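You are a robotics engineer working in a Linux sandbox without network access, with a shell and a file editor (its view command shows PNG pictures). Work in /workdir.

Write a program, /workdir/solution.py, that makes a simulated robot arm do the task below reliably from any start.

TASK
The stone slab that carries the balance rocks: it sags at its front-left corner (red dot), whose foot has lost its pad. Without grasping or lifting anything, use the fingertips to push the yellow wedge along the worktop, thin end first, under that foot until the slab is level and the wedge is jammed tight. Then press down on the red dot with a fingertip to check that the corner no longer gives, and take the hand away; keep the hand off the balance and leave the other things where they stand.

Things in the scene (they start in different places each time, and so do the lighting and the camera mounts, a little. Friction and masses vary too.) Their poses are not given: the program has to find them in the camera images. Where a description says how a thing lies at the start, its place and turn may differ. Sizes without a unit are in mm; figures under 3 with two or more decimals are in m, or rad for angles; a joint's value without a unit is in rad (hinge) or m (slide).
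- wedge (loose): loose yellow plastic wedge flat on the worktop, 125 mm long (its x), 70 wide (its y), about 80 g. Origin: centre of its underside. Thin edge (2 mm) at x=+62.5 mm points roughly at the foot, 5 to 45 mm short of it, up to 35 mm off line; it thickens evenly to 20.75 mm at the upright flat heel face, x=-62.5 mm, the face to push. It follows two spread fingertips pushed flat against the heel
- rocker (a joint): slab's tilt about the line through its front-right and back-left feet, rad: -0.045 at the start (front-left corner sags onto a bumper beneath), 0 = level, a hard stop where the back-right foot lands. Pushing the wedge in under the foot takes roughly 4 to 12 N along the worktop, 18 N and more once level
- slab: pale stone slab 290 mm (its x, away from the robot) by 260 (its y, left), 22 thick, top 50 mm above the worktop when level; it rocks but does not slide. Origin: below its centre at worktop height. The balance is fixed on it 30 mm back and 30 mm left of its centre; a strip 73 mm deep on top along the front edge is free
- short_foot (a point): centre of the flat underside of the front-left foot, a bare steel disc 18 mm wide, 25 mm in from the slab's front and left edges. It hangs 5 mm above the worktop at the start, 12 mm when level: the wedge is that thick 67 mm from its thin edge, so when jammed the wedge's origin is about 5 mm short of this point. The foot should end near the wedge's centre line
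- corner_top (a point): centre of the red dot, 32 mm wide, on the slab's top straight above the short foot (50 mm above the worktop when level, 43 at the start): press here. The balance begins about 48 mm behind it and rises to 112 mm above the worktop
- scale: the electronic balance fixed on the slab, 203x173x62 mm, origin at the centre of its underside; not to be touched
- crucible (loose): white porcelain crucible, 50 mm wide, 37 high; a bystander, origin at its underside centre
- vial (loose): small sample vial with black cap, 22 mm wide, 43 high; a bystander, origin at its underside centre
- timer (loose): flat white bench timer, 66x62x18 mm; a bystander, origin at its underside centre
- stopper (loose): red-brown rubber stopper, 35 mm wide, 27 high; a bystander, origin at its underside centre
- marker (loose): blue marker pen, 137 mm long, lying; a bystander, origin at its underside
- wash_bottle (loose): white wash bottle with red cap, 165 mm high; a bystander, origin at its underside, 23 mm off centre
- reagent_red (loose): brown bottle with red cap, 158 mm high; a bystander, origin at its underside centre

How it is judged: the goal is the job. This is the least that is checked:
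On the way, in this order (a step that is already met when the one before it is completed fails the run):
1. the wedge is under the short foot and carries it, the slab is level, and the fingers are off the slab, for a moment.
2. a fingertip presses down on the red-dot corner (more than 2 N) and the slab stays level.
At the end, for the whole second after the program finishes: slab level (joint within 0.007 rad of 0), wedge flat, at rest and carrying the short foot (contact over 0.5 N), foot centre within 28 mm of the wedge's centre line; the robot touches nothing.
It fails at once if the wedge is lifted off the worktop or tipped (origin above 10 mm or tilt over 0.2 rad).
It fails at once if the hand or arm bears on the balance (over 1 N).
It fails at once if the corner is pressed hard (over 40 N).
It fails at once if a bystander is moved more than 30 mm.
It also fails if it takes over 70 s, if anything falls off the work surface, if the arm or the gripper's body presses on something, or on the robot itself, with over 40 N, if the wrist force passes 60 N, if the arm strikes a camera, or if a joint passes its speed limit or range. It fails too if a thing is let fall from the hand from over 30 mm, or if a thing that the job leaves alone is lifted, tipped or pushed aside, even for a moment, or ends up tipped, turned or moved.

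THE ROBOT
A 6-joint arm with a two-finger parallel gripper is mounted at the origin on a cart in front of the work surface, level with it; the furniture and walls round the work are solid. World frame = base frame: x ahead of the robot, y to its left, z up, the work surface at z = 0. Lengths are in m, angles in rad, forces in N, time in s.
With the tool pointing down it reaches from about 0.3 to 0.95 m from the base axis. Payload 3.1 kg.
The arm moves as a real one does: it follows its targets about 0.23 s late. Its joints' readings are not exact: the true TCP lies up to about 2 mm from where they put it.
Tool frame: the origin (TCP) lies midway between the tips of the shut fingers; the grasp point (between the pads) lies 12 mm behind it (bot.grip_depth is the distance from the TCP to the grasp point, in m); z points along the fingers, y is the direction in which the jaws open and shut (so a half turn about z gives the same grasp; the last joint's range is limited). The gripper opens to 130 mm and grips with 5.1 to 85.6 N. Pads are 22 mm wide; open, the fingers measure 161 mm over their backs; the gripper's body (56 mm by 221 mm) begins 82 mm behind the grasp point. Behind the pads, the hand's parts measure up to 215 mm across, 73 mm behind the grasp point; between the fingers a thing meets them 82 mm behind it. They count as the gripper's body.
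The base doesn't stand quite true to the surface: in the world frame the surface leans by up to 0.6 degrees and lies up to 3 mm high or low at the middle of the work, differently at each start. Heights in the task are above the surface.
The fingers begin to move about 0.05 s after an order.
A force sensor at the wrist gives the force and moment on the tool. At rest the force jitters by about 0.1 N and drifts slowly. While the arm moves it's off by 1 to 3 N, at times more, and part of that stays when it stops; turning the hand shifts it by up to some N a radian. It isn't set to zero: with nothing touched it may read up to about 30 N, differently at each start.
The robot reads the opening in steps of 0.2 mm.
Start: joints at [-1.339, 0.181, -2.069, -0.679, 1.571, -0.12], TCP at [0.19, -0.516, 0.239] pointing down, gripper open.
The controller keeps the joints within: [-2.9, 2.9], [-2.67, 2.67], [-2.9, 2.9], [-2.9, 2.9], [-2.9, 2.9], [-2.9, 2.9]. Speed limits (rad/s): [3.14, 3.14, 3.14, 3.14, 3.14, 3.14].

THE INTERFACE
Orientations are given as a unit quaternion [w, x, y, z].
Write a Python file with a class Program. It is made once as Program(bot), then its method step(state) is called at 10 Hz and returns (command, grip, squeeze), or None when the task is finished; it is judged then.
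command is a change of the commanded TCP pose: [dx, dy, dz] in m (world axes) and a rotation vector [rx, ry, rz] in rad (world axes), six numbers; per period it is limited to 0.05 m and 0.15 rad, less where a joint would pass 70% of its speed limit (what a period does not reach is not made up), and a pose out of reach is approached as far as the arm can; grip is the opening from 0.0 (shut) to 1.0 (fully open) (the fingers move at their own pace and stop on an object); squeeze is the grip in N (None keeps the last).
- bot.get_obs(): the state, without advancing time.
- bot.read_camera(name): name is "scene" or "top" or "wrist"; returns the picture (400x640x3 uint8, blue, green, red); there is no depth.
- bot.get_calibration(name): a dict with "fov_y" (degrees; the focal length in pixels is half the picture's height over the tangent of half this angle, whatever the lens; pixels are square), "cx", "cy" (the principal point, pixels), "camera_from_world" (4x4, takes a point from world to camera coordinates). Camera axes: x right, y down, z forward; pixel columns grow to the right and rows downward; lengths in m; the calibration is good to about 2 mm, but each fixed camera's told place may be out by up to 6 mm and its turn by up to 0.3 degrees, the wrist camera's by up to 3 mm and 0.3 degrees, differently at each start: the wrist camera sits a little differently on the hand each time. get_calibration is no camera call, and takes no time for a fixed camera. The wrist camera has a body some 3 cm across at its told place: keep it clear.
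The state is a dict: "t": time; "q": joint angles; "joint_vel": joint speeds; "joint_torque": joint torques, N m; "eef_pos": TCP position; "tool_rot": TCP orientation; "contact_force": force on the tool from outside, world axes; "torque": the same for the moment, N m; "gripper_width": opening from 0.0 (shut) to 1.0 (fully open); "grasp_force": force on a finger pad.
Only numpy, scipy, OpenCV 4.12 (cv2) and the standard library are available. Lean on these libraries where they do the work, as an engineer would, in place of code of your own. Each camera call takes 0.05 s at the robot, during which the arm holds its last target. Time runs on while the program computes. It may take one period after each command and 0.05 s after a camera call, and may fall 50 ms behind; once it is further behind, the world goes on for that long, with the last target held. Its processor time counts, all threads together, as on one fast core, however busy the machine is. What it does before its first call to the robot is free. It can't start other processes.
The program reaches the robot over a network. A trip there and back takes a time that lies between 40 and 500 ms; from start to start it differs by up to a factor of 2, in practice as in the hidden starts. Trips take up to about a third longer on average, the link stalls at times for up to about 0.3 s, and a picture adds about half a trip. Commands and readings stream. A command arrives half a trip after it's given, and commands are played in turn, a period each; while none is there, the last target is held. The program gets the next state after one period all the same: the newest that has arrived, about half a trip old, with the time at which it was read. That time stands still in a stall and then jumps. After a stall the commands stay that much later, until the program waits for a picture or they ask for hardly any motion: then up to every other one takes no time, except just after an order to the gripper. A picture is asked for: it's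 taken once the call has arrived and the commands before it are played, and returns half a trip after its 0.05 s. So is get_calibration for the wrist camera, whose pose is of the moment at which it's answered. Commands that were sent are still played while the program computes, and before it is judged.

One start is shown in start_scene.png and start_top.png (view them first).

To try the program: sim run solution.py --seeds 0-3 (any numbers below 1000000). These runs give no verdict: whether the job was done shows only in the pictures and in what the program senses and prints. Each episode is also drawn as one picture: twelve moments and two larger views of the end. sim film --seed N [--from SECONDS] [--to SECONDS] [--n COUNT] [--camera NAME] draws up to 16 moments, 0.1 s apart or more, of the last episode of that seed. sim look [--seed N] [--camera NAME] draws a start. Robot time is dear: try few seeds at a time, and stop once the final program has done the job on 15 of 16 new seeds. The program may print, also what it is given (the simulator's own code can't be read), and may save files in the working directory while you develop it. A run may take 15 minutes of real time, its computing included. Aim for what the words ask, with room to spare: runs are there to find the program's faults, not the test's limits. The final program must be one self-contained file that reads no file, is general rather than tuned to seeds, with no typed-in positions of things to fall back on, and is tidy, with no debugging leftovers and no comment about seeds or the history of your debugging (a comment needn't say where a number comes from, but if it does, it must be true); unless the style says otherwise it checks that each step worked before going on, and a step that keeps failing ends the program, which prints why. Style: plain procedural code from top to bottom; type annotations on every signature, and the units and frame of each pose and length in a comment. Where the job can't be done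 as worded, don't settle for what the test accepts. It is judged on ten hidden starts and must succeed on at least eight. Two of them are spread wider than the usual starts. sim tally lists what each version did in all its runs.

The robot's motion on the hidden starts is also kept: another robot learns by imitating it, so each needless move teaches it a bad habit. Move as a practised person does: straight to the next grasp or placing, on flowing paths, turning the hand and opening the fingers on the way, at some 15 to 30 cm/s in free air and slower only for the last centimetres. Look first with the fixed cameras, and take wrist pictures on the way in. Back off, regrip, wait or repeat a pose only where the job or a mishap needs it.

View /workdir/start_scene.png

View /workdir/start_top.png

```bash
cd /workdir; ls -la; sim --help; sim run --help; sim look --help; sim film --help; python3 -V; nproc
```

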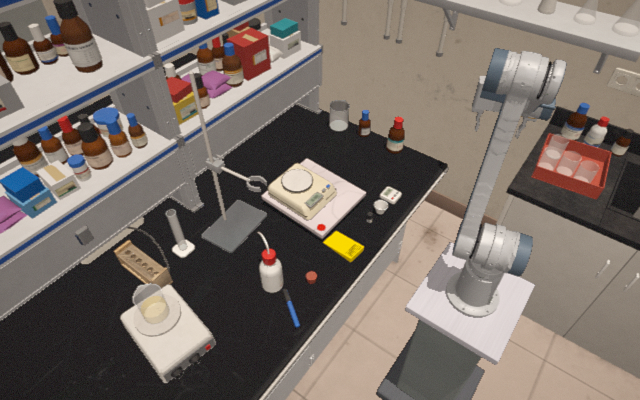

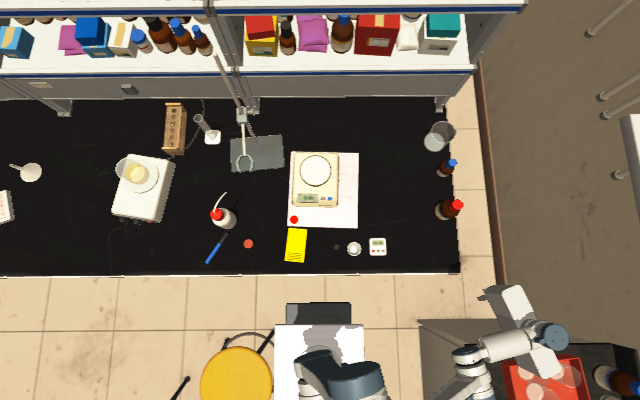

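```text
total 760
drwxr-xr-x  3 agent agent   4096 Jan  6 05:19 .
drwxr-xr-x 23 root  root    4096 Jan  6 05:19 ..
drwxr-xr-x  2 agent agent   4096 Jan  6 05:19 pics
-rw-r--r--  1 agent agent 452262 Jan  1  1970 start_scene.png
-rw-r--r--  1 agent agent 310886 Jan  1  1970 start_top.png
usage: sim [-h] {run,look,film,tally} ...

positional arguments:
  {run,look,film,tally}

options:
  -h, --help            show this help message and exit
usage: sim run [-h] [--seeds SEEDS] [--film] program

positional arguments:
  program

options:
  -h, --help     show this help message and exit
  --seeds SEEDS
  --film
usage: sim look [-h] [--seed SEED] [--camera CAMERA]

options:
  -h, --help       show this help message and exit
  --seed SEED
  --camera CAMERA
usage: sim film [-h] [--seed SEED] [--from START] [--to STOP] [--n N]
                [--camera CAMERA]

options:
  -h, --help       show this help message and exit
  --seed SEED
  --from START
  --to STOP
  --n N
  --camera CAMERA
Python 3.13.15
4
```

```bash
cd /workdir; for s in 0 1; do for c in top scene wrist; do sim look --seed $s --camera $c; done; done; ls -la pics; sim tally; python3 -c "
import cv2
for n in ['top','scene']:
  im=cv2.imread(f'start_{n}.png'); c=im[130:290,200:456]; cv2.imwrite(f'/tmp/{n}.png',cv2.resize(c,None,fx=5,fy=5,interpolation=cv2.INTER_CUBIC))
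"
```

View /tmp/top.png

View /tmp/scene.png

```text
picture: /workdir/pics/look_1.png
picture: /workdir/pics/look_2.png
picture: /workdir/pics/look_3.png
picture: /workdir/pics/look_4.png
picture: /workdir/pics/look_5.png
picture: /workdir/pics/look_6.png
total 2120
drwxr-xr-x 2 agent agent   4096 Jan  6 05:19 .
drwxr-xr-x 3 agent agent   4096 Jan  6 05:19 ..
-rw-r--r-- 1 agent agent 310022 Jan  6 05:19 look_1.png
-rw-r--r-- 1 agent agent 430764 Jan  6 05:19 look_2.png
-rw-r--r-- 1 agent agent 328775 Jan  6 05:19 look_3.png
-rw-r--r-- 1 agent agent 312400 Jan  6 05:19 look_4.png
-rw-r--r-- 1 agent agent 447925 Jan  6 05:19 look_5.png
-rw-r--r-- 1 agent agent 319115 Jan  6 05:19 look_6.png
no runs yet
```

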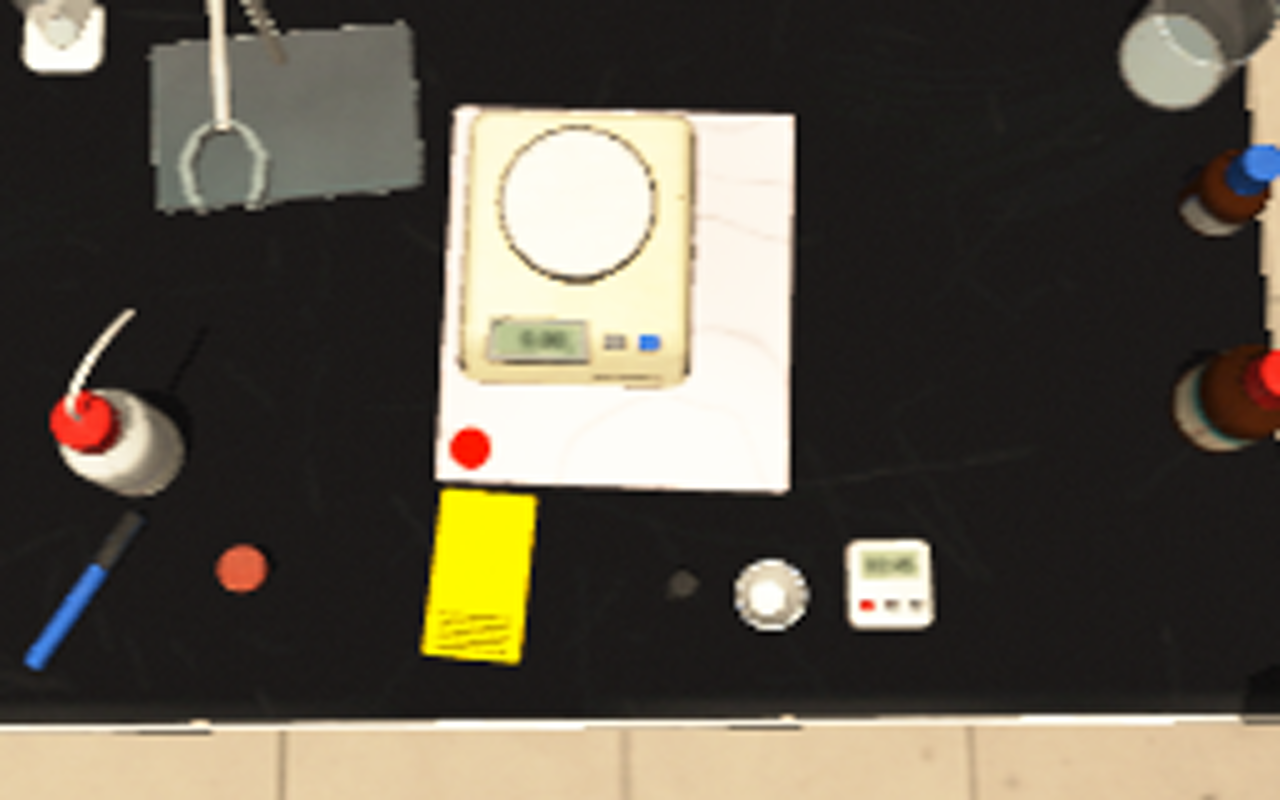

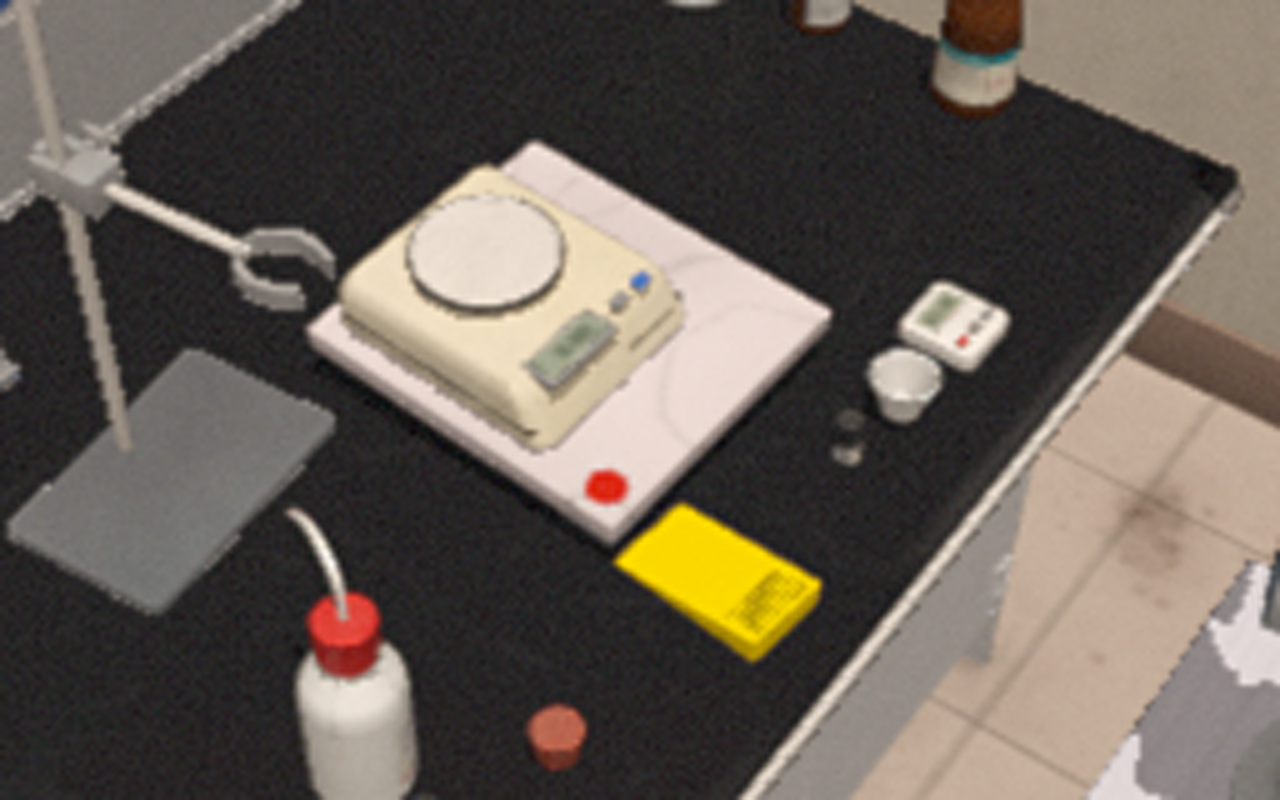

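```bash
cd /workdir; for s in 2 3 4 5 6 7 8 9 10 11; do for c in top scene; do sim look --seed $s --camera $c >/dev/null; done; done; python3 -c "
import cv2,numpy as np
ids=[1,4]+list(range(7,27,2))
T=[cv2.resize(cv2.imread(f'pics/look_{i}.png')[110:310,190:450],None,fx=1.7,fy=1.7) for i in ids]
S=[cv2.resize(cv2.imread(f'pics/look_{i+1}.png')[110:310,190:450],None,fx=1.7,fy=1.7) for i in ids]
for n,L in (('T',T),('S',S)): cv2.imwrite(f'/tmp/{n}.png',np.vstack([np.hstack(L[i:i+4]) for i in (0,4,8)]))
"
```

View /tmp/T.png

View /tmp/S.png

View /workdir/pics/look_3.png

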